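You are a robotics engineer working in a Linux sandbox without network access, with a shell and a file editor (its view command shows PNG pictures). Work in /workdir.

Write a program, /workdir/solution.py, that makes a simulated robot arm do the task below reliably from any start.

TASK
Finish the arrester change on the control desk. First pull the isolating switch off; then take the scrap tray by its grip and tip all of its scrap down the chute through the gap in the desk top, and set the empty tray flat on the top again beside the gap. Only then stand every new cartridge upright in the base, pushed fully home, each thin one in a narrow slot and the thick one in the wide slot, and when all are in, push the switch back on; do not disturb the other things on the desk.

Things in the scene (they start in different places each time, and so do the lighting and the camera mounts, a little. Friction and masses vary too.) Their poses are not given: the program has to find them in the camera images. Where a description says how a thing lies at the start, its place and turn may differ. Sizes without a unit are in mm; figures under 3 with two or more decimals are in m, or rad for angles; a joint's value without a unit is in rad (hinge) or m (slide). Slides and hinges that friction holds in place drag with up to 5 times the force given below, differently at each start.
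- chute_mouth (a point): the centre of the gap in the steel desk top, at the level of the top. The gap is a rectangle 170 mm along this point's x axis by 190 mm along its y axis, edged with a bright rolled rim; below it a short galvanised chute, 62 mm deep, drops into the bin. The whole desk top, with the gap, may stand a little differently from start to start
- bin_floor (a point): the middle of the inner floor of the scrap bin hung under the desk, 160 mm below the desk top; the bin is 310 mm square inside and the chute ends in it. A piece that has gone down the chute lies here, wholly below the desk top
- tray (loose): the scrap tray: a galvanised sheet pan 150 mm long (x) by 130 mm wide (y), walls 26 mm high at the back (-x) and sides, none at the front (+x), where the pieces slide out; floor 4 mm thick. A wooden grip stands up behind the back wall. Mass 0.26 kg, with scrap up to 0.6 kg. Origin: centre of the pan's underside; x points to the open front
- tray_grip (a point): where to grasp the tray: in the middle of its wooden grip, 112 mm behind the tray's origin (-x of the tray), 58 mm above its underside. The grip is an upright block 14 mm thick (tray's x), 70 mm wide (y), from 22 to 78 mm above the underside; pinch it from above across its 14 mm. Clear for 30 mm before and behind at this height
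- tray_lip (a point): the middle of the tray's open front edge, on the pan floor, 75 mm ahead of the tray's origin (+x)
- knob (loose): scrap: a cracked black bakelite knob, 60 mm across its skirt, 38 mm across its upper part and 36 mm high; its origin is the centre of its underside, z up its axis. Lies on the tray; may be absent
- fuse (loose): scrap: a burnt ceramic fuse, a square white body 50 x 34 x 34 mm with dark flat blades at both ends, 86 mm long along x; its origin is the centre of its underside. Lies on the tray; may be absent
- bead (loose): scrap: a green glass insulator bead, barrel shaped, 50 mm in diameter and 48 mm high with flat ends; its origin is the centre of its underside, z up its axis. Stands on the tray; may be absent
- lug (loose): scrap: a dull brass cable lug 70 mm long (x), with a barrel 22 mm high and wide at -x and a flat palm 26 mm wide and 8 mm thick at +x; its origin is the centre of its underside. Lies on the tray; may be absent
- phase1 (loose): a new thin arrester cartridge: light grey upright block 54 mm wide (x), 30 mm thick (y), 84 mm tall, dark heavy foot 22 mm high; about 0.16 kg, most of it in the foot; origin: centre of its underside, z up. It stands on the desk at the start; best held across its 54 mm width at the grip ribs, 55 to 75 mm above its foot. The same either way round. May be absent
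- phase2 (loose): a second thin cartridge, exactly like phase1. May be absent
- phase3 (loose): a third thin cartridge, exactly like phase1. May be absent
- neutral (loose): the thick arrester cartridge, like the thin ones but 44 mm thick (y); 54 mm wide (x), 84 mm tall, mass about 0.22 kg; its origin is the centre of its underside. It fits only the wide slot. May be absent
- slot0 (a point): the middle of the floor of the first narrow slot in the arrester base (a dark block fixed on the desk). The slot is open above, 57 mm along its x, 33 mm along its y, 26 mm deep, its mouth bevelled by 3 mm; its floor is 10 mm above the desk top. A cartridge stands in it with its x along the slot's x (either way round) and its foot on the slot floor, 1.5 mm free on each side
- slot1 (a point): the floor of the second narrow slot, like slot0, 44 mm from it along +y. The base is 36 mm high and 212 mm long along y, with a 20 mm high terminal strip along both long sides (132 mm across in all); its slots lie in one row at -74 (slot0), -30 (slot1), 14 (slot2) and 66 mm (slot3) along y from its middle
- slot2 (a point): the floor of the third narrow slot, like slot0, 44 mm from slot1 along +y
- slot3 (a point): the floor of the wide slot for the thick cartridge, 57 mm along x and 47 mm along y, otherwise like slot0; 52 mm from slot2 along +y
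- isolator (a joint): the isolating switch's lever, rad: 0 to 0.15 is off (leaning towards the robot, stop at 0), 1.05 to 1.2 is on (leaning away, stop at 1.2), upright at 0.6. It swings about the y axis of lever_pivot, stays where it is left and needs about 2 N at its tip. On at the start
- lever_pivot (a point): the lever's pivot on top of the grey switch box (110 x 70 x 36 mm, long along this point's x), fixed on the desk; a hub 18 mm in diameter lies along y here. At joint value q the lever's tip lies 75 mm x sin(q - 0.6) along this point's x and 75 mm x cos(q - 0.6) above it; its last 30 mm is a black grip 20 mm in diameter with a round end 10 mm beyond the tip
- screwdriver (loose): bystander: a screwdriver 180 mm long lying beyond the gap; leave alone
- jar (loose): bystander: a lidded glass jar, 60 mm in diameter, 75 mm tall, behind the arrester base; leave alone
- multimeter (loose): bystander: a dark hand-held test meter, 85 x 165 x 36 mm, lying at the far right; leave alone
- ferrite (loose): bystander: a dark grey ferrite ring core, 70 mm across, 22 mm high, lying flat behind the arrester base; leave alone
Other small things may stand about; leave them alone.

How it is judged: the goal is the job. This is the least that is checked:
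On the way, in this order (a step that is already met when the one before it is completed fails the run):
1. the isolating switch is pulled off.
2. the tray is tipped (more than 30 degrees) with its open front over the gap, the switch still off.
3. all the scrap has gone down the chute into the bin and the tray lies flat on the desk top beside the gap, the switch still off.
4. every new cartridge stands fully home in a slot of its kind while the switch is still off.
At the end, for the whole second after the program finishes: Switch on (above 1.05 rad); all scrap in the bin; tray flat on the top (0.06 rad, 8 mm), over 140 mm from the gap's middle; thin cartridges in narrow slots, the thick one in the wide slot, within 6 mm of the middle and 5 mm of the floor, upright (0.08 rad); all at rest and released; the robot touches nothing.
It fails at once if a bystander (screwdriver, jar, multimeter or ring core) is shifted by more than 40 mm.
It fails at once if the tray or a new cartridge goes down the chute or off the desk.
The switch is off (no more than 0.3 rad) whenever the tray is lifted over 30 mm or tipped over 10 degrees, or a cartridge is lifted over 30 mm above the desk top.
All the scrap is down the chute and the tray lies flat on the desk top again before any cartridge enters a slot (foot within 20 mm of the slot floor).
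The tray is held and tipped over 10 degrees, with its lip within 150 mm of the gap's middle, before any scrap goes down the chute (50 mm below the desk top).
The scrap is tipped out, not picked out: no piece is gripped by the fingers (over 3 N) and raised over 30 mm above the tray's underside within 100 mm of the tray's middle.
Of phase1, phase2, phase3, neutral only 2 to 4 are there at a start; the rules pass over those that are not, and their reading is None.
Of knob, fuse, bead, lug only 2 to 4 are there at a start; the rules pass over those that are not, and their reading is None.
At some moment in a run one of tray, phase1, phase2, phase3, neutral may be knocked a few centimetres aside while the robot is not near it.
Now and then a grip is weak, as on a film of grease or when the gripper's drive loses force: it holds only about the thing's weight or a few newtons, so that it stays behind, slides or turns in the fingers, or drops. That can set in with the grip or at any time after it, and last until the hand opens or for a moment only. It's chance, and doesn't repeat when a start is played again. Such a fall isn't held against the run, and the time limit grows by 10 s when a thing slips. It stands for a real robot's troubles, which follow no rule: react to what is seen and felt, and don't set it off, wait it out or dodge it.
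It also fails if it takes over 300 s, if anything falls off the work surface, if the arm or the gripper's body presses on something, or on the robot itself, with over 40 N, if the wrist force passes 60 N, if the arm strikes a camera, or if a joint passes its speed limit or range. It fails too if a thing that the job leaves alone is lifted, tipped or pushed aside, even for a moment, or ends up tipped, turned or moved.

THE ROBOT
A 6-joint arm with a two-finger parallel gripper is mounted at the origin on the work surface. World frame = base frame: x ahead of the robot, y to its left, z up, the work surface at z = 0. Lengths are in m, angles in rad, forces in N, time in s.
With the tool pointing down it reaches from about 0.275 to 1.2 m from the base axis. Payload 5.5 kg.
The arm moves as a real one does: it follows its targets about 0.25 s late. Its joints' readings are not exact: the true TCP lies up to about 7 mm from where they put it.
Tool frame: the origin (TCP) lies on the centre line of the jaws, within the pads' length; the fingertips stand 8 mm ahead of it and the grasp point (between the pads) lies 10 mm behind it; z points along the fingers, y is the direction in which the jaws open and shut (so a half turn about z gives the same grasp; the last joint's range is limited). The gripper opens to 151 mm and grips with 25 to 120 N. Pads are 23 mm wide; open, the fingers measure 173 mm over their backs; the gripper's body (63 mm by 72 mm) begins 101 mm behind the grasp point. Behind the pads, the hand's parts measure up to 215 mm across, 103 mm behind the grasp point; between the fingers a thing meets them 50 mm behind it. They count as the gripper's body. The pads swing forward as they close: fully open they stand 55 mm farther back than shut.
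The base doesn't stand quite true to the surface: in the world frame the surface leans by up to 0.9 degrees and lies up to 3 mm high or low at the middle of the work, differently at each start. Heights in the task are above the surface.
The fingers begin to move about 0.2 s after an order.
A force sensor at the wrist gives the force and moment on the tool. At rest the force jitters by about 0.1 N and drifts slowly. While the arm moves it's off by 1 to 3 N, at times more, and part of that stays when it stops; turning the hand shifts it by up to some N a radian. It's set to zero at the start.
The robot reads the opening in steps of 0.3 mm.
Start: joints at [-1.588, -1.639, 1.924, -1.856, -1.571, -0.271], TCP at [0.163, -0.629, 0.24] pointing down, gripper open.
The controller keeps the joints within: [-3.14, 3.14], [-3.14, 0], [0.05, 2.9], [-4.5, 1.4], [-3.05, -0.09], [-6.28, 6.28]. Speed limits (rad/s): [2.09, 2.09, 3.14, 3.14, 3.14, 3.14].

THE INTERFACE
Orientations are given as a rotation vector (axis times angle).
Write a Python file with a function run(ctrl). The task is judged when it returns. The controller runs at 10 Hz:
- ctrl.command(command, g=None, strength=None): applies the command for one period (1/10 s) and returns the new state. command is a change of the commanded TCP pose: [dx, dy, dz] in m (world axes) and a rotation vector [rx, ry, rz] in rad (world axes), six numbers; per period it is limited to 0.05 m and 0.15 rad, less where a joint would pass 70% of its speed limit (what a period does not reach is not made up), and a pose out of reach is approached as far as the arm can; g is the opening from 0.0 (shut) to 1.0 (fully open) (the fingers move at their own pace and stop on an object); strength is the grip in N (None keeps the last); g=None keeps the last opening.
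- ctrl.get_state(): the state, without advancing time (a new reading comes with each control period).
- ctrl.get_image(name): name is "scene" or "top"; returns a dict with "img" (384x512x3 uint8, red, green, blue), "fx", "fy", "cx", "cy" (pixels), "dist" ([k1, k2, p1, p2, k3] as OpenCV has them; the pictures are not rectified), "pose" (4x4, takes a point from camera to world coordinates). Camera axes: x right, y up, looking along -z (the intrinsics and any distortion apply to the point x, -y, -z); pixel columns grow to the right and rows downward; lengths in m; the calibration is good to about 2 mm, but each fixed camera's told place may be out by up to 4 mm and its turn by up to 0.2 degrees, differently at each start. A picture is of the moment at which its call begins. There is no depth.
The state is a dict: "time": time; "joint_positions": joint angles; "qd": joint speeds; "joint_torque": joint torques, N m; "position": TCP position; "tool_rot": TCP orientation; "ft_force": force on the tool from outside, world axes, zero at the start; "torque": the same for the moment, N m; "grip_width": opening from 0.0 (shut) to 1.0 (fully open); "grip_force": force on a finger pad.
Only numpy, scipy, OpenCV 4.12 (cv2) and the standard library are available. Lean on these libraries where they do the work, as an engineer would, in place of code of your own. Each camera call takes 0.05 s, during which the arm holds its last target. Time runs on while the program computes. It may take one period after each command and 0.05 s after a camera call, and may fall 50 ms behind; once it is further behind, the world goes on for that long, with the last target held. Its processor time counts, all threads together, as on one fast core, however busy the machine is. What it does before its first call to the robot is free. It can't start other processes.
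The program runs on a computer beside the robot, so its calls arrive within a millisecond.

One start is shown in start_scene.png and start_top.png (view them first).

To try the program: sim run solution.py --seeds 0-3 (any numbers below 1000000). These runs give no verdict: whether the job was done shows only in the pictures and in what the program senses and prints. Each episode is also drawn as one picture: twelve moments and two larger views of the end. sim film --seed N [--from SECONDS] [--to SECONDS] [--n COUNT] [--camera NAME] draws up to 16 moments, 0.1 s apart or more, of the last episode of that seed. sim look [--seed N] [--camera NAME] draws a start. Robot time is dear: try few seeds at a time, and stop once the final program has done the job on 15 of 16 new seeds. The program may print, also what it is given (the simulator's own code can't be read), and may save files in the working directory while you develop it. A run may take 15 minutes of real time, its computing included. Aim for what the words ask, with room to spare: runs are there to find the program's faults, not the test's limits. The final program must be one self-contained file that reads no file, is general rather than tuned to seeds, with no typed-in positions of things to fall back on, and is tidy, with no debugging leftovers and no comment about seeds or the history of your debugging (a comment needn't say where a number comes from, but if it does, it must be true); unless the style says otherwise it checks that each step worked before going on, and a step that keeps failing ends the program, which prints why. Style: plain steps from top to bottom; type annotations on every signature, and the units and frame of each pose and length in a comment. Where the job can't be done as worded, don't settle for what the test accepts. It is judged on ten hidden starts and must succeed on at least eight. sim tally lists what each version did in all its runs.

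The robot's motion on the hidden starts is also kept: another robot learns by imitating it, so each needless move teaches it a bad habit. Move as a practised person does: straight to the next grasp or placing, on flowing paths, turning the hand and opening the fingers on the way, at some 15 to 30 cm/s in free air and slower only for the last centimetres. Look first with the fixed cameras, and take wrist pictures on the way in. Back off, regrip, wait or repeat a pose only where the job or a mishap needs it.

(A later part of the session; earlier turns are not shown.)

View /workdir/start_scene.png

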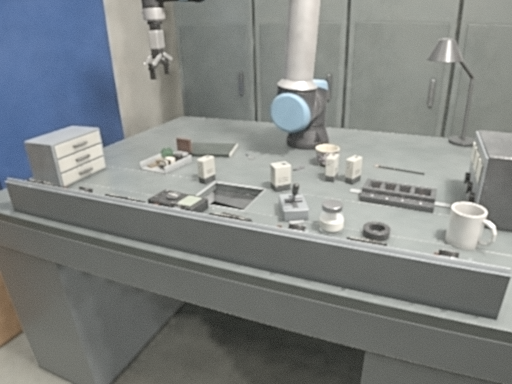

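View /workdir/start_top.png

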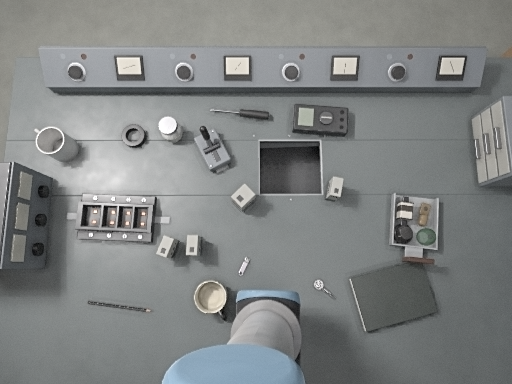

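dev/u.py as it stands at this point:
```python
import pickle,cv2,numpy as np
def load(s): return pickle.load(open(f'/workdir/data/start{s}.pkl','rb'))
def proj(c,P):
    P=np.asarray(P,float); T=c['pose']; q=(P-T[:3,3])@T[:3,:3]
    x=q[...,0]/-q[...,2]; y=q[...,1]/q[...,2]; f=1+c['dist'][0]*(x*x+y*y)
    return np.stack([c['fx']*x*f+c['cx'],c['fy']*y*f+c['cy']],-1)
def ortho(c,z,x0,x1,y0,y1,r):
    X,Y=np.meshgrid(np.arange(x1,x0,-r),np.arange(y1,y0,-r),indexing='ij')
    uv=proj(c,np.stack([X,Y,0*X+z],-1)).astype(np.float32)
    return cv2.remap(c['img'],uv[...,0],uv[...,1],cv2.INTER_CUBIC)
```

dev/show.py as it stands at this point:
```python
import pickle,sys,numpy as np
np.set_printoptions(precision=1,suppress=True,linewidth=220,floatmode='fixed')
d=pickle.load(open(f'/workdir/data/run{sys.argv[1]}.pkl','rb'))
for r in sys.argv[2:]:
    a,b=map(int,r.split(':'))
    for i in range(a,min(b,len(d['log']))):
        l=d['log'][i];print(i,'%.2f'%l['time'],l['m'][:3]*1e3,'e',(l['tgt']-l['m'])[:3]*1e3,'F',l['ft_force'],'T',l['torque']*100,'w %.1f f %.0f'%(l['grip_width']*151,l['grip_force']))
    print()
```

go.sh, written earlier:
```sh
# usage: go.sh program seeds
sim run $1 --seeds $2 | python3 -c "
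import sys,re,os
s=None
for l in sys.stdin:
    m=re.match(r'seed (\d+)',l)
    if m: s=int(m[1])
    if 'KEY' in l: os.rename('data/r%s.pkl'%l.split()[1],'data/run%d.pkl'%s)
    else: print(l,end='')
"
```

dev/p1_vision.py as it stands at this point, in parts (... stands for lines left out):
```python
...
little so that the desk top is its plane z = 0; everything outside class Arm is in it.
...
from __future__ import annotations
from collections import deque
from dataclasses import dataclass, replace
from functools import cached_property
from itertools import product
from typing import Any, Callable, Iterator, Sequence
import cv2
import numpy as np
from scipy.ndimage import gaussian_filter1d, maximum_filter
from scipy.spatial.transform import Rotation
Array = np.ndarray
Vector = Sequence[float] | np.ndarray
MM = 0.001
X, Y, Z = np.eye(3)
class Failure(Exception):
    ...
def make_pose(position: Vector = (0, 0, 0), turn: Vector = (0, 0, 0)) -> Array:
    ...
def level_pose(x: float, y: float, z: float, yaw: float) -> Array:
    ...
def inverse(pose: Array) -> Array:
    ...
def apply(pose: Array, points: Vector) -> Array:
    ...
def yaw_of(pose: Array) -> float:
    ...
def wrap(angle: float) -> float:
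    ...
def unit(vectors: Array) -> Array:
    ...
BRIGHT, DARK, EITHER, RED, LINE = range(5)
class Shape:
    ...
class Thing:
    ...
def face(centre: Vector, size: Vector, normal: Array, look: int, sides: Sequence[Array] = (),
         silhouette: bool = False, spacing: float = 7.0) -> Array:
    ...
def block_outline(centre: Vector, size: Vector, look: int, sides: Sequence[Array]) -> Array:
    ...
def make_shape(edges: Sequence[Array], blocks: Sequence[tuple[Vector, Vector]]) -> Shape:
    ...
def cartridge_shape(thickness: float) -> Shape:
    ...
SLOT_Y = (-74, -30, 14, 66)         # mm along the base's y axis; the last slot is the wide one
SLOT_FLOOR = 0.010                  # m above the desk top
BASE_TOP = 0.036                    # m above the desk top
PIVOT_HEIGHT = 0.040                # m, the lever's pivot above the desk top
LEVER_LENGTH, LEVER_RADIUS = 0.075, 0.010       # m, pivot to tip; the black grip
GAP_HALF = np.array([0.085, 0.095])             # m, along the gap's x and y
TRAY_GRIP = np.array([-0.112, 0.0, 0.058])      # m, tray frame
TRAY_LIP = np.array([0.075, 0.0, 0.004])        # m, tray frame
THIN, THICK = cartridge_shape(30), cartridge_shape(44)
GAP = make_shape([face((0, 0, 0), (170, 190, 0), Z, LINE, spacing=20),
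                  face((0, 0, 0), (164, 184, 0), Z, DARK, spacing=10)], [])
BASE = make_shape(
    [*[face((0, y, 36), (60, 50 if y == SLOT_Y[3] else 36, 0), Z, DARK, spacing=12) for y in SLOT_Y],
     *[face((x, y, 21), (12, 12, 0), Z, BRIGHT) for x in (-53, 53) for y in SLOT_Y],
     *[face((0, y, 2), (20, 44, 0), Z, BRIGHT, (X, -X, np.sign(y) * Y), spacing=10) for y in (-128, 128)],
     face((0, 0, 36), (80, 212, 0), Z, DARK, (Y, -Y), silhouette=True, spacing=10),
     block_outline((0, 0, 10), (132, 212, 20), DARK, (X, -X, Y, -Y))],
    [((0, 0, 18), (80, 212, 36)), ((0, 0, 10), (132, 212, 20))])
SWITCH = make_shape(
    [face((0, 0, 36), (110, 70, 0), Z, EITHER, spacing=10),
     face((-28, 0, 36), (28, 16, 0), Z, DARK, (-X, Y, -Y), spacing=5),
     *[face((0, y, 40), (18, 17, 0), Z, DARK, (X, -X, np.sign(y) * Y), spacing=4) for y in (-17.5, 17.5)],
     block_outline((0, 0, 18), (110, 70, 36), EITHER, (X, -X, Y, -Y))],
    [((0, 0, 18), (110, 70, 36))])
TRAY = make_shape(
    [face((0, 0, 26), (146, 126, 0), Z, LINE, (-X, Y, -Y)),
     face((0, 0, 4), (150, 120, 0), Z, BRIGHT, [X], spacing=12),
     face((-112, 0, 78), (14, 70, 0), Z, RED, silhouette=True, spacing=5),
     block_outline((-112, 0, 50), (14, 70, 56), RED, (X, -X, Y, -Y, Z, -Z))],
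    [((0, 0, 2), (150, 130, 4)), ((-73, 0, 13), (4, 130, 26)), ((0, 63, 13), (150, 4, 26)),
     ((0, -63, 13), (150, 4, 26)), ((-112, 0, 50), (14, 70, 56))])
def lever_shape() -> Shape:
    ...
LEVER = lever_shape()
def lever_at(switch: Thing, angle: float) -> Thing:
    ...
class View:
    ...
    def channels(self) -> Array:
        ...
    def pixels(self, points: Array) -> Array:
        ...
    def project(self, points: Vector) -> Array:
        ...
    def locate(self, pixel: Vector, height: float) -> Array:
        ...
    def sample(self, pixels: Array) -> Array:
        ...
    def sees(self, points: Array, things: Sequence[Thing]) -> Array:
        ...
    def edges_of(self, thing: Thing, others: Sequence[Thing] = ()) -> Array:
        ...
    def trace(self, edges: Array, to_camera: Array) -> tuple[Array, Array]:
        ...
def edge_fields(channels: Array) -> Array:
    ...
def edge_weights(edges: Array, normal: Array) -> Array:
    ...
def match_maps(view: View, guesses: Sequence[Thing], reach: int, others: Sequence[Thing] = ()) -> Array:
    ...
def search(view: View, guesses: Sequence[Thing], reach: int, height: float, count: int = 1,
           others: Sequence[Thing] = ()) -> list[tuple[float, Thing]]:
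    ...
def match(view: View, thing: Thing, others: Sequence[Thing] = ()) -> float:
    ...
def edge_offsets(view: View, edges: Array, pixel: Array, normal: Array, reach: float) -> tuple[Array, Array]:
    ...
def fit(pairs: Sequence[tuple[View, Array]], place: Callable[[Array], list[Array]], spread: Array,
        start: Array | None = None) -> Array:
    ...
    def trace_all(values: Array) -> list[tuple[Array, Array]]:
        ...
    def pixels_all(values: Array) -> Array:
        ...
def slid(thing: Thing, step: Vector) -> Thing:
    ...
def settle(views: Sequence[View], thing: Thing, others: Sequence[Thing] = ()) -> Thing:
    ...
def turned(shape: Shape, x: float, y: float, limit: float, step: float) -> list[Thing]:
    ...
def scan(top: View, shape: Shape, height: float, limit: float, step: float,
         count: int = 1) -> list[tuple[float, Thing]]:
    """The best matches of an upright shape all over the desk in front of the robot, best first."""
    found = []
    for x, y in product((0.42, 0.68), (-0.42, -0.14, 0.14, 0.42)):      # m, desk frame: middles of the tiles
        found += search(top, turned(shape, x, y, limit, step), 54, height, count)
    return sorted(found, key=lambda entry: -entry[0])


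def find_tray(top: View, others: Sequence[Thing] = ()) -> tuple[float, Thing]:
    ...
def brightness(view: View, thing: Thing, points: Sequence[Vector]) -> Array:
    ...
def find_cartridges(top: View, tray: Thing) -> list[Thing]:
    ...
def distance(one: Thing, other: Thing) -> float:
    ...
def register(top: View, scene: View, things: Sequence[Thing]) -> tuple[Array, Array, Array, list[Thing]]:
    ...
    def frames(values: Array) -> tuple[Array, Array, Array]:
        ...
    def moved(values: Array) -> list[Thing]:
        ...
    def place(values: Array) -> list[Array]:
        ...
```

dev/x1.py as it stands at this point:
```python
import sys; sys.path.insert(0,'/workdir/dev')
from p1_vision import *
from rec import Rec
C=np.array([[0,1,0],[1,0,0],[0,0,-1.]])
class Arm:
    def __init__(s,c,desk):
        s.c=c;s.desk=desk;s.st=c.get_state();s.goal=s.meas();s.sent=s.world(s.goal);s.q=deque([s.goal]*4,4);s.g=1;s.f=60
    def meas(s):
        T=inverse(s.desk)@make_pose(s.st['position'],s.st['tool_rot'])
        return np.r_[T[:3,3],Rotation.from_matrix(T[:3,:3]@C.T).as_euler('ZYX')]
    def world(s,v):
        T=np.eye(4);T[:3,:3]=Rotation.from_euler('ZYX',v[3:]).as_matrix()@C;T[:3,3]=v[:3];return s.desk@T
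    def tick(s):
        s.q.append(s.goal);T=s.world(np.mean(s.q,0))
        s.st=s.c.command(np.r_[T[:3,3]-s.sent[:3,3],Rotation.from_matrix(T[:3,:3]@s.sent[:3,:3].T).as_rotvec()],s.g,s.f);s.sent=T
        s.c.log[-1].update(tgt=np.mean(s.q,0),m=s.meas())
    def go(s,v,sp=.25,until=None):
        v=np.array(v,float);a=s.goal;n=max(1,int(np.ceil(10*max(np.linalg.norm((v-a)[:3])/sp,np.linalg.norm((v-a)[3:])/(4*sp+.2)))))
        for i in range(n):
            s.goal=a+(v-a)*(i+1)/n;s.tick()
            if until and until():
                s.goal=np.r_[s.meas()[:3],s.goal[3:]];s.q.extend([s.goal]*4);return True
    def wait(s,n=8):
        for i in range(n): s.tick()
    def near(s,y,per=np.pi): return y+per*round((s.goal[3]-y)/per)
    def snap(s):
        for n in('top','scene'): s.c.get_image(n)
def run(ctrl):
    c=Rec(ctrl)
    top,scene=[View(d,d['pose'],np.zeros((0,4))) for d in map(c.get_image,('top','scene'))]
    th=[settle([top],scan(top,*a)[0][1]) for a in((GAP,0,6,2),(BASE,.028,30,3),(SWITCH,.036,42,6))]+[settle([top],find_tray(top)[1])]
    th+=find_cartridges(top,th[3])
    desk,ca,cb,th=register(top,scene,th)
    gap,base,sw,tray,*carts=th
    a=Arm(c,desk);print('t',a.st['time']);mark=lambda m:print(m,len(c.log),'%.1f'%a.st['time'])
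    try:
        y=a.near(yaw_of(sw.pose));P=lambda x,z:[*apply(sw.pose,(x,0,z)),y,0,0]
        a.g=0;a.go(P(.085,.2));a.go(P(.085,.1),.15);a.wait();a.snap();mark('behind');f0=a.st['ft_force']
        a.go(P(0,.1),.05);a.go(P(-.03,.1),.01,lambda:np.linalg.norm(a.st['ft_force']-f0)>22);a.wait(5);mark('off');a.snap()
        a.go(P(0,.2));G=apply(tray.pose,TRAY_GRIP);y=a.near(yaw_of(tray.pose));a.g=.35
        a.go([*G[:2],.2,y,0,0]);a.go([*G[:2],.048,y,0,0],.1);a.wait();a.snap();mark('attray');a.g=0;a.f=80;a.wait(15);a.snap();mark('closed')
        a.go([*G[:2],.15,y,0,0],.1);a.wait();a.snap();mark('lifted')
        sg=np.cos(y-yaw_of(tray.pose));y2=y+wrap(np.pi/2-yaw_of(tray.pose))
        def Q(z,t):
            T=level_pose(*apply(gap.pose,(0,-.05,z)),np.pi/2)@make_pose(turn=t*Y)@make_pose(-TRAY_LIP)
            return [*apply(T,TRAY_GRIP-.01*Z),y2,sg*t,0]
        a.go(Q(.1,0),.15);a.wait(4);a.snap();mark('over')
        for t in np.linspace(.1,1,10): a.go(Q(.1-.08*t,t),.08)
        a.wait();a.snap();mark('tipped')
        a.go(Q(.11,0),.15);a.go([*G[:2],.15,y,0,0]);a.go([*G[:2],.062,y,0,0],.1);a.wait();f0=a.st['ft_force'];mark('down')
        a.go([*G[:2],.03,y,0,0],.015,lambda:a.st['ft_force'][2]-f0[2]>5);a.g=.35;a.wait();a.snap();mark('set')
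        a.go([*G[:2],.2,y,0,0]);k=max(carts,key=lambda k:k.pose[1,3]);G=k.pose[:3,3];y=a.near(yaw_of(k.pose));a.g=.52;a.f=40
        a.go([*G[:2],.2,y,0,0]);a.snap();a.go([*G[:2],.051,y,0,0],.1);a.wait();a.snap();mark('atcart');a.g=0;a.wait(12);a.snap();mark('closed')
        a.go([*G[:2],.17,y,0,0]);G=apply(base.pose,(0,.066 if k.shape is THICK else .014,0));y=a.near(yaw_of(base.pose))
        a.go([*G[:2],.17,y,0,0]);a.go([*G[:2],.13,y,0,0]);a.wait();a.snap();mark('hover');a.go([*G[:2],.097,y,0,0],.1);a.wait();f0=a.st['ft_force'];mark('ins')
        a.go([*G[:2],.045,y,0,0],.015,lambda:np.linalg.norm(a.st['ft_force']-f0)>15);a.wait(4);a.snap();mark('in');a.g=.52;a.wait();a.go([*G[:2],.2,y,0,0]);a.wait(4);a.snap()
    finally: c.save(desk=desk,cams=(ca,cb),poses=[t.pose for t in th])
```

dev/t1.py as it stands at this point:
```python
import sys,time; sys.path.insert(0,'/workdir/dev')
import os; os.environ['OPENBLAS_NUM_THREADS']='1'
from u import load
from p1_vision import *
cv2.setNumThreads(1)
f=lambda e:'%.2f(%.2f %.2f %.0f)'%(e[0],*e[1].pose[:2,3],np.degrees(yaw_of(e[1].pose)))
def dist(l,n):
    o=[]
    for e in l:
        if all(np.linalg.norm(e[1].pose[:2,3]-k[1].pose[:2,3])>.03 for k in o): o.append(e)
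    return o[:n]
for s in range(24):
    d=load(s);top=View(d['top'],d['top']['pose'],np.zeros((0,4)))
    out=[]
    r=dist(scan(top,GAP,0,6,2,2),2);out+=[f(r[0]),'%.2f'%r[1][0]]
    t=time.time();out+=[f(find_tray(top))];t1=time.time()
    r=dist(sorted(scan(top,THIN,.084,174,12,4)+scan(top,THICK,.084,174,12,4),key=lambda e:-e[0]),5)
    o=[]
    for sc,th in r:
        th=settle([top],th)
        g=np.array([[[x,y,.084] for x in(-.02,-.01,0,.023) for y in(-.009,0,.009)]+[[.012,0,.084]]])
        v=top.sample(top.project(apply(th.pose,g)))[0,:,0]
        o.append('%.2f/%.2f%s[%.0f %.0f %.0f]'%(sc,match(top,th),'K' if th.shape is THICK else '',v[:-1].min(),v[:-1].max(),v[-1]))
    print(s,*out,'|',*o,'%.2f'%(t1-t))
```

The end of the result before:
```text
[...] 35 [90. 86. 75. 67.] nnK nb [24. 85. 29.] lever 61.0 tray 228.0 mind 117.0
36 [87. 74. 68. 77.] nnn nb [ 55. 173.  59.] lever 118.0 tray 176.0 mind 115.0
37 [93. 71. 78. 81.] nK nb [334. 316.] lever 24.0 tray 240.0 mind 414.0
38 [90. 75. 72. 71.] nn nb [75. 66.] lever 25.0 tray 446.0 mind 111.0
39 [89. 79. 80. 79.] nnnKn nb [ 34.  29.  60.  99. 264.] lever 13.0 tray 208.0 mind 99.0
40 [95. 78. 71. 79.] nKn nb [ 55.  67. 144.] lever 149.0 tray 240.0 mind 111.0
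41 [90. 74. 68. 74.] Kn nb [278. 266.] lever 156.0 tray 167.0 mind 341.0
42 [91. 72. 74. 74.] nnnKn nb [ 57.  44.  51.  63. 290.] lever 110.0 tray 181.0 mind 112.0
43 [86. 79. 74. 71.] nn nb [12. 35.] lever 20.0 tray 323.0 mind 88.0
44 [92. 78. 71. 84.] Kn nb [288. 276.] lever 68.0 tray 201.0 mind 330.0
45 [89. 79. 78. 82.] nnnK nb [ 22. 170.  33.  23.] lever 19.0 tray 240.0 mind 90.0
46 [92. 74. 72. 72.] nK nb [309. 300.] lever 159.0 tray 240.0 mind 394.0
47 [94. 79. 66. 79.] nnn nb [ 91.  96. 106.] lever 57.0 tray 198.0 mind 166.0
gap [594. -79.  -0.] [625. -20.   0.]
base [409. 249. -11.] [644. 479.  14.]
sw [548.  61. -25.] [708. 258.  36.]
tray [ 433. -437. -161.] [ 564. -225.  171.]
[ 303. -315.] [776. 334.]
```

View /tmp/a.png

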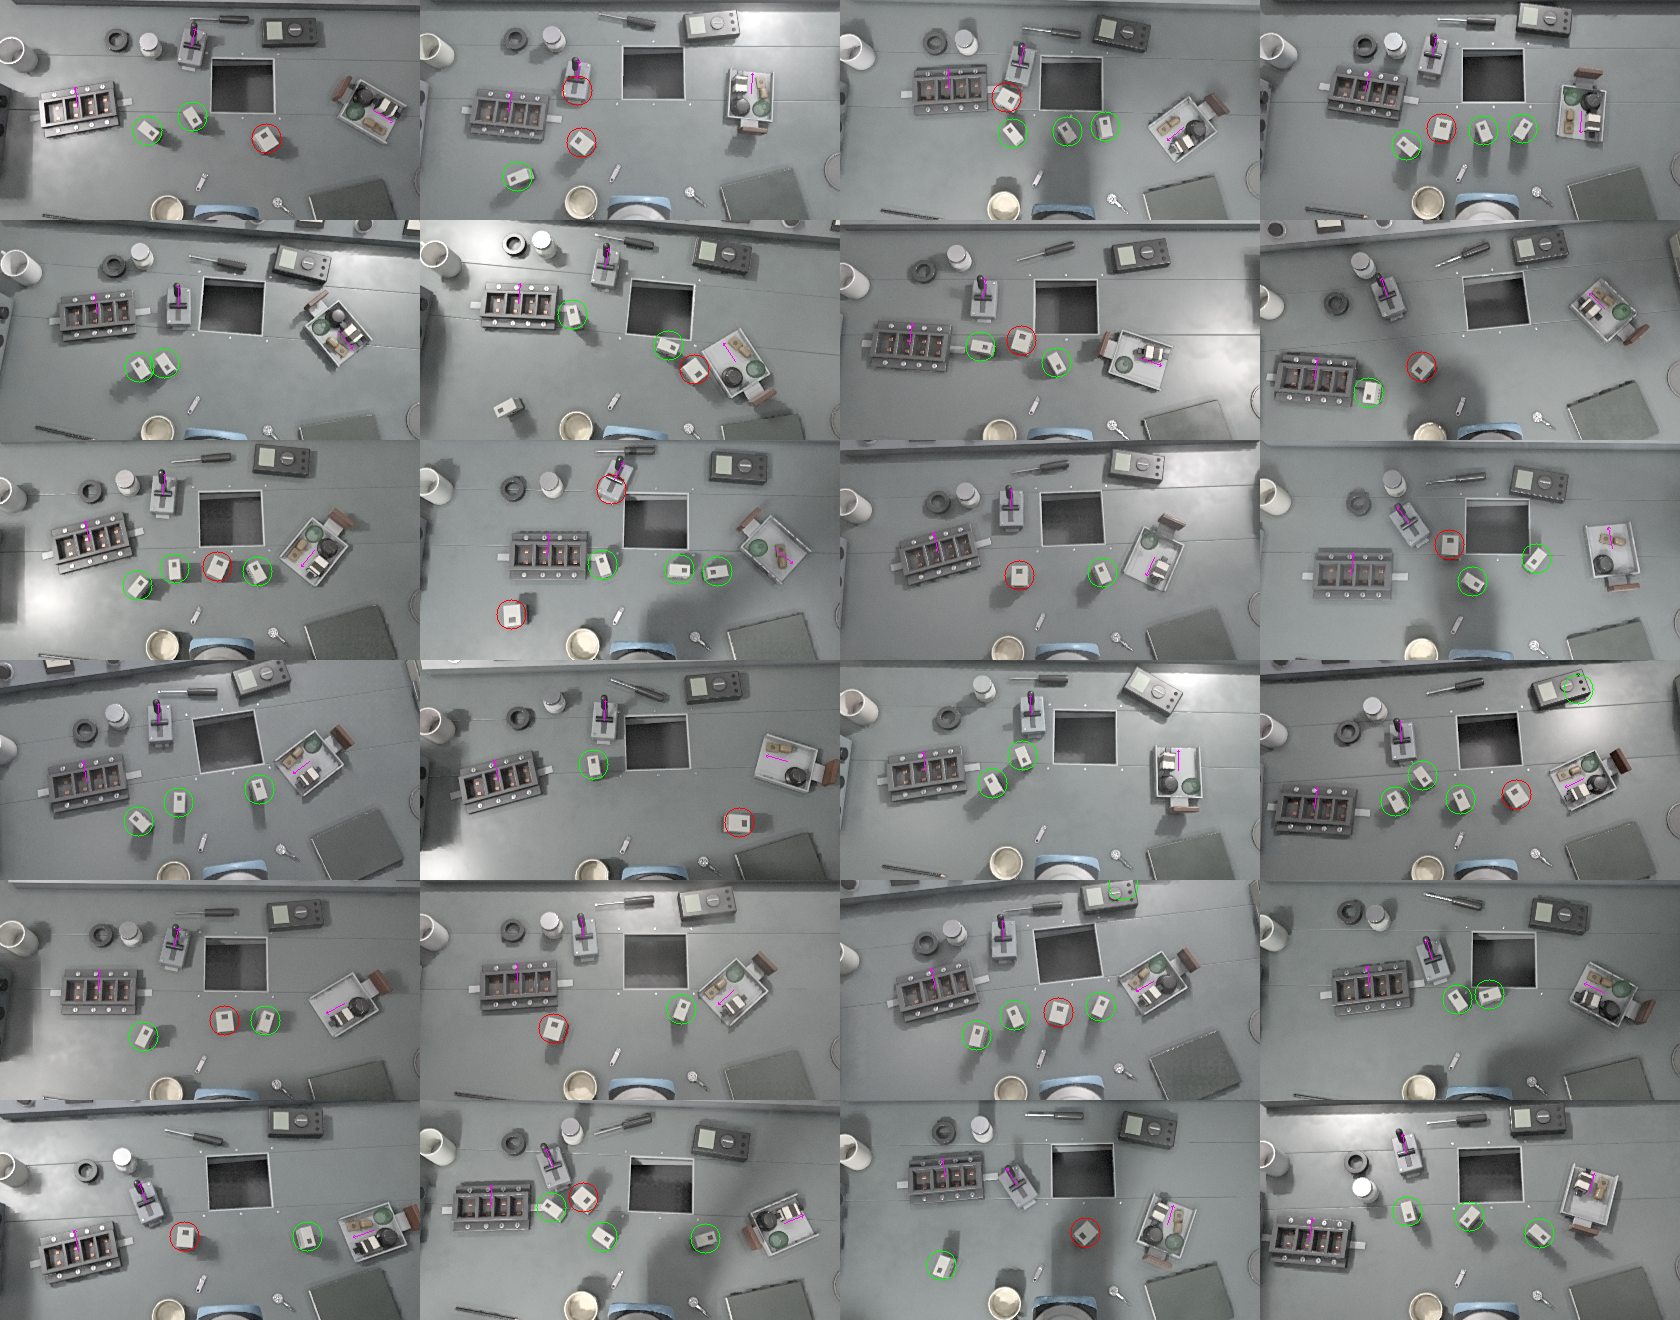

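```bash
cd /workdir; python3 - <<'E'
s=open('dev/p1_vision.py').read()
s=s.replace("product((0.42, 0.68), (-0.42, -0.14, 0.14, 0.42))","product((0.34, 0.65), (-0.45, -0.15, 0.15, 0.45))").replace("step), 54, height","step), 62, height")
open('dev/p1_vision.py','w').write(s)
s=open('dev/x1.py').read()
i=s.index("        y=a.near(yaw_of(sw.pose))");j=s.index("    finally")
s=s[:i]+'''        y=a.near(yaw_of(sw.pose));P=lambda x,z:[*apply(sw.pose,(x,0,z)),y,0,0]
        a.g=0;a.go(P(.076,.15));a.go(P(.076,.098),.15);a.wait(3);a.go(P(.02,.11),.07);a.go(P(-.005,.105),.07);f0=np.zeros(3)
        a.go(P(-.03,.098),.02,lambda:np.linalg.norm(a.st['ft_force']-f0)>18);mark('off');a.go(P(0,.16))
        def pick(k):
            G=k.pose[:3,3];y=a.near(yaw_of(k.pose));a.g=.5;a.f=50
            a.go([*G[:2],.16,y,0,0]);a.wait(2);a.go([*G[:2],.051,y,0,0],.15);a.wait(6);a.g=0;a.wait(5);a.go([*G[:2],.156,y,0,0]);return y
        carts=[k for k in carts if k.shape is THIN]
        pick(carts[0]);y=a.near(yaw_of(base.pose))
        S=lambda dx,dy,z:[*apply(base.pose,(dx*MM,.014+dy*MM,.051+z*MM)),y,0,0]
        a.go(S(0,0,105));a.wait(3);a.go(S(0,0,80));a.wait(5);a.snap()
        for dx,dy in((0,0),(3,0),(-3,0),(6,0),(-6,0),(9,0),(-9,0),(0,4),(0,-4),(0,7),(0,-7)):
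            a.go(S(dx,dy,44),.1);a.wait(5);f0=a.st['ft_force'];mark(f'try {dx} {dy}')
            a.go(S(dx,dy,22),.02,lambda:np.linalg.norm(a.st['ft_force']-f0)>6);a.wait(4);a.go(S(dx,dy,44),.1)
        a.go(S(0,0,80));a.wait(5);a.snap()
        a.go([.40,.1,.156,y,0,0]);a.g=.39;a.go([.40,-.05,.156,y,0,0]);a.wait(5);a.snap()
        for k,tx in zip(carts[1:],(.36,.45)):
            y=pick(k);a.go([tx,-.2,.156,y,0,0]);a.go([tx,-.3,.156,y+.4,0,0]);a.g=.37;a.go([tx-.1,-.4,.156,y+.8,0,0]);a.wait(5);a.snap()
'''+s[j:]
open('dev/x2.py','w').write(s)
E
cat > dev/t6.py <<'E'
import sys,time; sys.path.insert(0,'/workdir/dev')
import os; os.environ['OPENBLAS_NUM_THREADS']='1'
from u import load
from p1_vision import *
cv2.setNumThreads(1);np.set_printoptions(precision=2,suppress=True,linewidth=200)
A=[]
for s in range(48):
    d=load(s);top=View(d['top'],d['top']['pose'],np.zeros((0,4)))
    for c in find_cartridges(top,Thing(TRAY,np.eye(4))):
        lid=replace(c,shape=replace(c.shape,edges=c.shape.edges[c.shape.edges[:,8]==1]))
        px=top.project(apply(c.pose,np.array([list(product((-20,-10,0),(-9,0,9),[84]))])*MM)).astype(np.float32)
        rgb=cv2.remap(d['top']['img'],px,None,1).mean((0,1));med=np.median(d['top']['img'][100:300,80:430].reshape(-1,3),0)
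        A.append([s,*c.pose[:2,3],match(top,lid),rgb[0]-rgb[2],rgb.mean()/med.mean()])
A=np.array(A);print(len(A));print(A[np.argsort(A[:,3])[:16]]);print(A[np.argsort(A[:,4])[:10]]);print(A[np.argsort(A[:,5])[:10]]);print(A[A[:,0]==29])
E
python3 dev/t6.py & bash dev/go.sh dev/x2.py 8; wait
```

```text
139
[[12.    0.51  0.22  0.59 -2.89  1.29]
 [25.    0.54  0.17  0.62 -7.22  1.27]
 [42.    0.78 -0.24  0.62  1.89  1.26]
 [39.    0.72 -0.31  0.66  3.78  1.36]
 [13.    0.39  0.22  0.81  7.33  1.54]
 [33.    0.32  0.33  0.82  8.44  1.58]
 [37.    0.37 -0.24  0.82  9.56  1.47]
 [15.    0.47  0.04  0.83  9.    1.46]
 [30.    0.48  0.09  0.83 10.    1.48]
 [ 7.    0.53 -0.2   0.83  7.78  1.46]
 [ 1.    0.47  0.09  0.83 10.33  1.57]
 [ 1.    0.51 -0.15  0.83  8.78  1.51]
 [ 9.    0.44 -0.03  0.83 13.22  1.5 ]
 [35.    0.53  0.08  0.83  5.89  1.2 ]
 [26.    0.53  0.15  0.83  8.78  1.54]
 [42.    0.43 -0.    0.83  8.33  1.48]]
[[25.    0.54  0.17  0.62 -7.22  1.27]
 [12.    0.51  0.22  0.59 -2.89  1.29]
 [42.    0.78 -0.24  0.62  1.89  1.26]
 [39.    0.72 -0.31  0.66  3.78  1.36]
 [46.    0.43 -0.07  0.85  4.89  1.1 ]
 [36.    0.43 -0.11  0.87  5.33  1.51]
 [ 5.    0.51 -0.19  0.86  5.89  1.51]
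 [ 8.    0.42 -0.09  0.87  5.89  1.43]
 [26.    0.44 -0.02  0.87  5.89  1.13]
 [35.    0.53  0.08  0.83  5.89  1.2 ]]
[[46.    0.43 -0.07  0.85  4.89  1.1 ]
 [26.    0.44 -0.02  0.87  5.89  1.13]
 [45.    0.44 -0.17  0.86  7.44  1.15]
 [35.    0.53  0.08  0.83  5.89  1.2 ]
 [ 4.    0.56  0.09  0.86  7.89  1.2 ]
 [42.    0.78 -0.24  0.62  1.89  1.26]
 [25.    0.54  0.17  0.62 -7.22  1.27]
 [31.    0.43  0.15  0.85  8.44  1.29]
 [12.    0.51  0.22  0.59 -2.89  1.29]
 [ 6.    0.46 -0.    0.86  6.89  1.3 ]]
[[29.    0.28  0.33  0.87  9.11  1.48]
 [29.    0.48 -0.07  0.85  8.89  1.49]
 [29.    0.42 -0.14  0.85  9.33  1.45]
 [29.    0.54  0.19  0.85  9.33  1.55]]
seed 8: stopped at 49.36 s: the force at the wrist passed 60 N (49.36 s, 1.23 s of it while the program computed)
  peaks (forces smoothed over 0.04 s; joint_speed as a share of its limit): {'wrist_N': 66.79, 'joint_speed': 0.39}
  printed:
    t 1.325
    off 67 8.0
    try 0 0 147 16.1
    try 3 0 165 17.9
    try -3 0 183 19.7
    try 6 0 201 21.5
    try -6 0 220 23.4
    try 9 0 239 25.3
    try -9 0 258 27.2
    try 0 4 276 29.0
    try 0 -4 294 30.8
    try 0 7 313 32.7
    try 0 -7 332 34.6
seed 8 drawn, picture: /workdir/pics/film_52_8.png
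1 run
```

```bash
cd /workdir; ls data/run* data/r0* 2>/dev/null; python3 - <<'E'
import pickle,numpy as np
np.set_printoptions(precision=1,suppress=True,linewidth=220,floatmode='fixed')
d=pickle.load(open('data/run8.pkl','rb'));L=d['log']
for (n,i) in zip("0,0 3,0 -3,0 6,0 -6,0 9,0 -9,0 0,4 0,-4 0,7 0,-7".split(),(147,165,183,201,220,239,258,276,294,313,332)):
    f0=L[i-1]['ft_force'];t0=L[i-1]['torque'];print(n)
    for l in L[i+5:i+13]:
        f=l['ft_force']-f0;t=l['torque']-t0
        if np.linalg.norm(f)>1.5: print('   z %.1f'%(l['m'][2]*1e3-51),f,t*100,'cop',np.array([-t[1]-.4*f[0],t[0]-.4*f[1]])/f[2]*1e3)
E
python3 dev/show.py 8 40:68 465:490
```

View /workdir/pics/film_52_8.png

```text
data/run0.pkl
data/run8.pkl
0,0
   z 38.4 [-3.0 -1.4 17.0] [-36.8 139.8   3.9] cop [-11.7  10.4]
   z 38.2 [-4.2 -2.0 28.4] [-39.9 198.2   5.2] cop [-10.4  14.0]
   z 38.4 [ 0.1  0.4 15.4] [54.2 -5.1 -3.7] cop [ 1.7 25.8]
   z 38.5 [1.5 1.3 8.5] [ 52.4 -64.3  -1.9] cop [4.1 1.6]
   z 38.6 [0.8 0.6 6.2] [ 31.7 -46.3  -0.8] cop [19.9 10.1]
   z 38.6 [0.7 0.4 4.0] [ 22.9 -33.2  -1.3] cop [10.3 13.6]
3,0
   z 38.4 [-2.3 -1.2 16.2] [-38.3 121.8   4.0] cop [-18.9   6.4]
   z 38.1 [-13.2  -5.9  38.3] [-206.1  593.5    8.4] cop [-16.8   8.3]
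   z 38.3 [-7.6 -2.8 23.8] [-98.1 346.3   2.3] cop [-18.4   5.2]
   z 38.5 [-2.3  0.2 11.9] [  5.1 102.2  -3.3] cop [-7.7 -3.1]
   z 38.6 [-0.1  1.1  6.8] [49.7 -0.9  0.8] cop [8.7 7.1]
   z 38.7 [0.3 0.9 4.2] [ 31.4 -22.0  -0.1] cop [ 19.7 -13.1]
-3,0
   z 38.4 [-3.4 -1.9 17.8] [-41.5 171.7   2.1] cop [-19.6  18.8]
   z 38.2 [-5.7 -2.8 30.4] [-65.9 294.4   2.7] cop [-21.7  15.2]
   z 38.4 [-0.9 -0.7 17.1] [17.8 76.6 -2.7] cop [-23.3  26.2]
   z 38.5 [1.7 0.1 8.3] [ 40.6 -53.1  -2.0] cop [-17.8  43.9]
   z 38.6 [ 1.3 -0.4  5.6] [ 21.6 -43.6  -1.7] cop [-13.8  67.7]
   z 38.6 [ 0.9 -0.3  3.4] [ 14.8 -33.1  -1.2] cop [-5.6 79.9]
6,0
   z 38.6 [-3.3 -0.9 17.5] [-22.2  79.8   0.4] cop [30.9  7.0]
   z 38.4 [-3.6 -0.9 28.1] [-38.5 106.1   2.3] cop [12.8 -1.4]
   z 38.6 [ 1.0  0.8 14.7] [ 21.2 -82.4   2.5] cop [29.5 -7.7]
   z 38.7 [1.1 0.6 8.9] [  2.5 -72.1   1.1] cop [ 30.3 -24.0]
   z 38.8 [0.9 0.4 6.4] [ -1.2 -50.2   1.4] cop [ 21.6 -25.1]
   z 38.9 [ 0.4 -0.0  4.2] [ -1.1 -33.5   0.9] cop [36.9  0.4]
-6,0
   z 38.4 [-2.8 -1.9 18.7] [-43.9 176.3   1.5] cop [-33.8  16.3]
   z 38.2 [-5.7 -2.2 31.5] [-72.3 315.1   3.9] cop [-27.4   5.2]
   z 38.4 [-1.5 -0.1 18.2] [ 2.5 94.6 -0.7] cop [-19.5   4.6]
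   z 38.5 [1.8 0.7 8.4] [ 32.9 -53.9  -1.5] cop [-19.7   5.4]
   z 38.6 [1.6 0.1 6.1] [ 18.1 -43.6  -0.5] cop [-31.6  19.9]
   z 38.6 [1.3 0.2 3.6] [ 10.5 -31.7  -0.4] cop [-52.1   9.0]
9,0
   z 38.7 [-2.6 -0.7 17.8] [-19.8  79.3  -1.3] cop [14.4  4.1]
   z 38.5 [-4.8 -0.7 28.3] [-33.6 114.4  -0.2] cop [27.4 -2.1]
   z 38.7 [ 0.4  0.3 14.8] [ 20.8 -86.0   1.9] cop [46.1  5.0]
   z 38.7 [0.8 0.0 8.8] [  1.2 -74.9  -0.2] cop [50.1 -0.4]
   z 38.9 [ 0.7 -0.2  6.3] [ -1.6 -53.6  -0.3] cop [38.9 10.9]
   z 38.9 [ 0.4 -0.0  4.1] [ -1.9 -34.3  -0.9] cop [40.5 -4.6]
-9,0
   z 38.4 [-3.9 -1.3 19.1] [-46.9 176.5   2.5] cop [-10.6   2.6]
   z 38.2 [-6.4 -1.8 32.0] [-77.4 320.1   3.7] cop [-19.5  -2.1]
   z 38.4 [-1.9 -0.1 18.4] [-4.2 99.5  0.9] cop [-13.5  -0.4]
   z 38.5 [1.0 0.5 8.7] [ 29.6 -55.0  -0.8] cop [17.3  9.8]
   z 38.5 [0.9 0.2 5.9] [ 15.0 -43.7   0.7] cop [11.2 14.6]
   z 38.6 [0.4 0.2 3.3] [ 10.7 -32.2   0.6] cop [55.2  9.6]
0,4
   z 38.5 [-3.7 -1.4 17.0] [-39.4 116.9   3.3] cop [17.6  8.7]
   z 38.3 [-5.5 -2.8 29.0] [-63.1 211.7   3.7] cop [ 2.2 16.9]
   z 38.5 [-0.7  0.2 15.1] [36.5 -6.2 -1.1] cop [21.8 18.2]
   z 38.6 [0.7 0.4 8.2] [ 42.6 -66.9  -1.6] cop [49.6 32.1]
   z 38.7 [0.3 0.4 5.8] [ 27.0 -48.1  -1.0] cop [64.2 20.1]
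   z 38.7 [0.2 0.2 3.6] [ 17.0 -30.1  -1.1] cop [63.9 28.6]
0,-4
   z 38.4 [-1.9 -0.7 15.9] [-44.5 108.2   0.9] cop [-20.7 -10.0]
   z 37.1 [4.9 2.4 1.1] [  93.8 -184.3    6.2] cop [-110.7   -3.2]
   z 37.0 [ 4.8  2.1 -0.4] [  97.0 -196.2    6.8] cop [ -80.3 -330.2]
   z 37.6 [ 4.0  1.9 -0.0] [  83.8 -160.5    5.8] cop [  299.6 -1981.8]
   z 38.1 [ 3.5  1.4 -0.3] [  76.5 -142.4    4.4] cop [-103.6 -813.4]
   z 38.4 [ 3.5  1.4 -0.5] [  73.7 -134.0    3.2] cop [ 114.6 -359.5]
0,7
   z 38.5 [-2.9 -0.7 17.0] [-40.3 109.6   2.0] cop [ 4.0 -6.5]
   z 38.4 [-5.0 -1.8 29.7] [-71.3 217.1   3.6] cop [-6.1  0.4]
   z 38.5 [ 0.1  0.6 15.3] [24.1 -3.4  0.5] cop [-0.1 -0.8]
   z 38.6 [1.5 0.8 7.7] [ 36.8 -72.0  -1.6] cop [15.1  5.4]
   z 38.7 [1.3 0.8 5.1] [ 21.5 -52.9  -0.8] cop [ -0.0 -17.2]
   z 38.8 [1.1 0.5 3.2] [ 12.7 -35.4  -1.1] cop [-24.0 -25.6]
0,-7
   z 38.6 [-3.1 -0.6 17.9] [-25.3 105.6  -2.6] cop [ 9.2 -1.5]
   z 38.4 [-4.6 -1.5 30.7] [-71.8 194.5  -1.1] cop [-3.4 -3.8]
   z 38.5 [ 0.1 -0.9 17.3] [-43.4  -6.6   4.4] cop [ 1.9 -3.2]
   z 38.7 [ 1.5 -0.3  8.8] [ -1.1 -80.6   0.8] cop [21.2 12.2]
   z 38.7 [ 1.2 -0.2  6.1] [ -0.3 -59.5   0.3] cop [21.3 12.2]
   z 38.8 [ 1.3 -0.3  4.1] [ -0.3 -40.1   0.4] cop [-28.5  31.1]
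40 5.42 [730.8  53.0 141.8] e [ 10.0  13.3 -24.3] F [0.7 0.2 0.7] T [ 17.0 -17.6   0.5] w -0.0 f 0
41 5.53 [735.9  59.6 132.3] e [  4.9   6.7 -24.6] F [ 0.5  0.3 -0.9] T [ 12.2 -12.8   0.5] w -0.0 f 0
42 5.62 [738.5  63.1 122.1] e [  2.3   3.2 -20.9] F [0.3 0.8 0.2] T [ 7.2 -9.7  0.4] w 0.0 f 0
43 5.72 [739.7  64.8 113.0] e [  1.1   1.5 -15.0] F [-0.2  0.6 -1.1] T [ 5.3 -7.7 -0.2] w -0.0 f 0
44 5.83 [740.2  65.6 106.2] e [-0.8  1.4 -7.9] F [ 0.7  1.1 -0.4] T [ 2.8 -7.9  0.9] w -0.0 f 0
45 5.92 [739.9  66.2 102.2] e [-3.4  2.1 -3.2] F [ 0.2  0.3 -0.3] T [ 2.1 -9.0  1.4] w -0.0 f 0
46 6.03 [738.7  67.0 100.4] e [-6.4  3.2 -0.4] F [ 0.2 -0.3 -0.2] T [ 0.8 -9.9  0.4] w -0.0 f 0
47 6.12 [736.3  68.3 100.0] e [-9.6  4.6  1.4] F [ 0.4 -0.5  0.0] T [ 0.0 -9.7 -0.6] w -0.0 f 0
48 6.22 [732.6  70.1 100.4] e [-11.5   5.4   2.3] F [0.0 0.3 0.0] T [ 0.3 -7.9 -0.5] w -0.0 f 0
49 6.33 [728.0  72.3 101.3] e [-12.5   5.9   2.7] F [ 0.5  1.8 -0.4] T [ 1.4 -7.2  1.3] w 0.0 f 0
50 6.42 [723.4  74.5 102.7] e [-13.6   6.3   2.6] F [ 6.9 -3.6  2.6] T [-140.6 -258.2    1.2] w -0.0 f 4
51 6.53 [719.2  76.5 105.0] e [-15.1   6.9   1.6] F [ 9.6 -7.3  9.7] T [-268.6 -355.6    4.4] w -0.0 f 6
52 6.62 [714.4  78.8 107.1] e [-15.9   7.2   0.9] F [ 9.7 -4.6 10.7] T [-222.1 -333.9    3.0] w -0.0 f 5
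53 6.72 [708.4  81.8 108.0] e [-15.5   6.9   0.7] F [ 8.3 -3.5  8.6] T [-146.9 -280.7    1.1] w -0.0 f 4
54 6.83 [702.4  84.5 108.8] e [-15.2   6.8  -0.0] F [ 6.4 -2.9  6.8] T [-119.5 -238.1    0.9] w -0.0 f 4
55 6.92 [696.5  87.2 109.3] e [-15.0   6.7  -1.1] F [ 6.1 -2.1  6.8] T [-103.9 -209.2    1.0] w -0.0 f 3
56 7.03 [690.8  89.9 109.4] e [-14.9   6.7  -2.5] F [ 6.5 -2.1  6.9] T [-127.8 -238.4    2.6] w -0.0 f 4
57 7.12 [685.4  92.5 109.2] e [-14.2   6.3  -3.4] F [ 5.7 -2.6  8.2] T [-129.2 -218.5    2.6] w -0.0 f 4
58 7.22 [680.1  95.0 108.4] e [-12.5   5.6  -3.5] F [ 4.5 -2.4  8.5] T [-115.9 -187.3    2.7] w -0.0 f 4
59 7.33 [675.3  97.2 107.5] e [-10.5   4.6  -3.3] F [ 4.9 -2.6  8.1] T [-104.8 -151.9    1.6] w -0.0 f 4
60 7.42 [671.3  99.1 106.6] e [-8.2  3.5 -3.0] F [ 2.7 -2.5  9.3] T [ -97.4 -122.8    2.4] w -0.0 f 4
61 7.53 [668.0 100.5 105.6] e [-6.6  2.9 -2.5] F [ 4.8 -1.8  5.8] T [ -80.4 -175.4    0.5] w -0.0 f 3
62 7.62 [665.4 101.7 104.8] e [-5.9  2.5 -2.3] F [ 5.2 -1.5  2.7] T [ -82.8 -198.1    1.5] w -0.0 f 3
63 7.72 [663.3 102.7 104.1] e [-5.4  2.4 -2.0] F [ 5.4 -1.3  0.4] T [ -89.4 -235.9    1.2] w -0.0 f 3
64 7.83 [661.3 103.6 103.4] e [-5.2  2.3 -1.9] F [ 6.7 -1.5 -0.9] T [ -95.7 -273.4   -0.2] w -0.0 f 3
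65 7.92 [660.2 104.1 103.2] e [-5.8  2.6 -2.3] F [16.0 -6.8 -3.7] T [-269.6 -637.8    1.4] w 0.0 f 6
66 8.03 [659.5 104.4 103.3] e [-6.9  3.1 -2.8] F [ 24.8 -10.4  -6.6] T [-438.3 -992.2    2.3] w 0.0 f 9
67 8.12 [659.0 104.7 103.5] e [ 1.5 -0.8  4.5] F [ 28.9 -13.0  -7.8] T [ -532.1 -1183.4     3.0] w 0.0 f 11

465 48.33 [410.3 136.7 160.1] e [12.3 51.3 -0.2] F [0.7 0.7 0.8] T [ 8.5 -7.3 -0.7] w 75.4 f 0
466 48.42 [416.0 158.0 160.3] e [ 9.8 41.6 -0.3] F [1.2 1.6 1.2] T [14.2 -8.4 -0.6] w 75.4 f 0
467 48.52 [420.6 175.9 160.2] e [ 6.8 29.6 -3.6] F [1.2 1.5 1.8] T [18.0 -9.1 -1.8] w 75.4 f 0
468 48.62 [423.9 189.1 159.0] e [ 3.6 16.4 -9.2] F [0.9 0.7 0.5] T [20.9 -9.8 -0.2] w 75.4 f 0
469 48.73 [425.8 197.2 155.6] e [  1.6   8.3 -16.0] F [0.7 0.7 0.5] T [14.8 -8.4 -1.3] w 75.4 f 0
470 48.83 [426.8 201.5 149.4] e [  0.6   4.0 -23.5] F [ 0.5 -0.5  0.9] T [ 9.4 -5.4 -0.4] w 75.4 f 0
471 48.92 [427.4 203.6 140.3] e [  0.0   1.9 -28.0] F [ 0.2 -0.4  1.2] T [ 6.6 -5.7 -1.0] w 75.4 f 0
472 49.02 [427.6 204.6 128.9] e [ -0.2   0.9 -30.2] F [ 1.2 -0.4  0.5] T [ 4.5 -6.0 -1.3] w 75.4 f 0
473 49.12 [427.9 205.1 116.4] e [ -0.4   0.4 -31.4] F [ 0.7  0.9 -0.1] T [ 3.7 -4.8 -0.5] w 75.4 f 0
474 49.23 [427.9 205.3 103.3] e [ -0.5   0.1 -31.9] F [ 0.3 -0.1  0.4] T [ 3.6 -4.9 -1.0] w 75.4 f 0
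475 49.33 [427.9 205.4  90.0] e [ -0.5   0.1 -28.8] F [1.2 1.2 0.4] T [ 3.1 -5.3 -1.3] w 75.4 f 0
```

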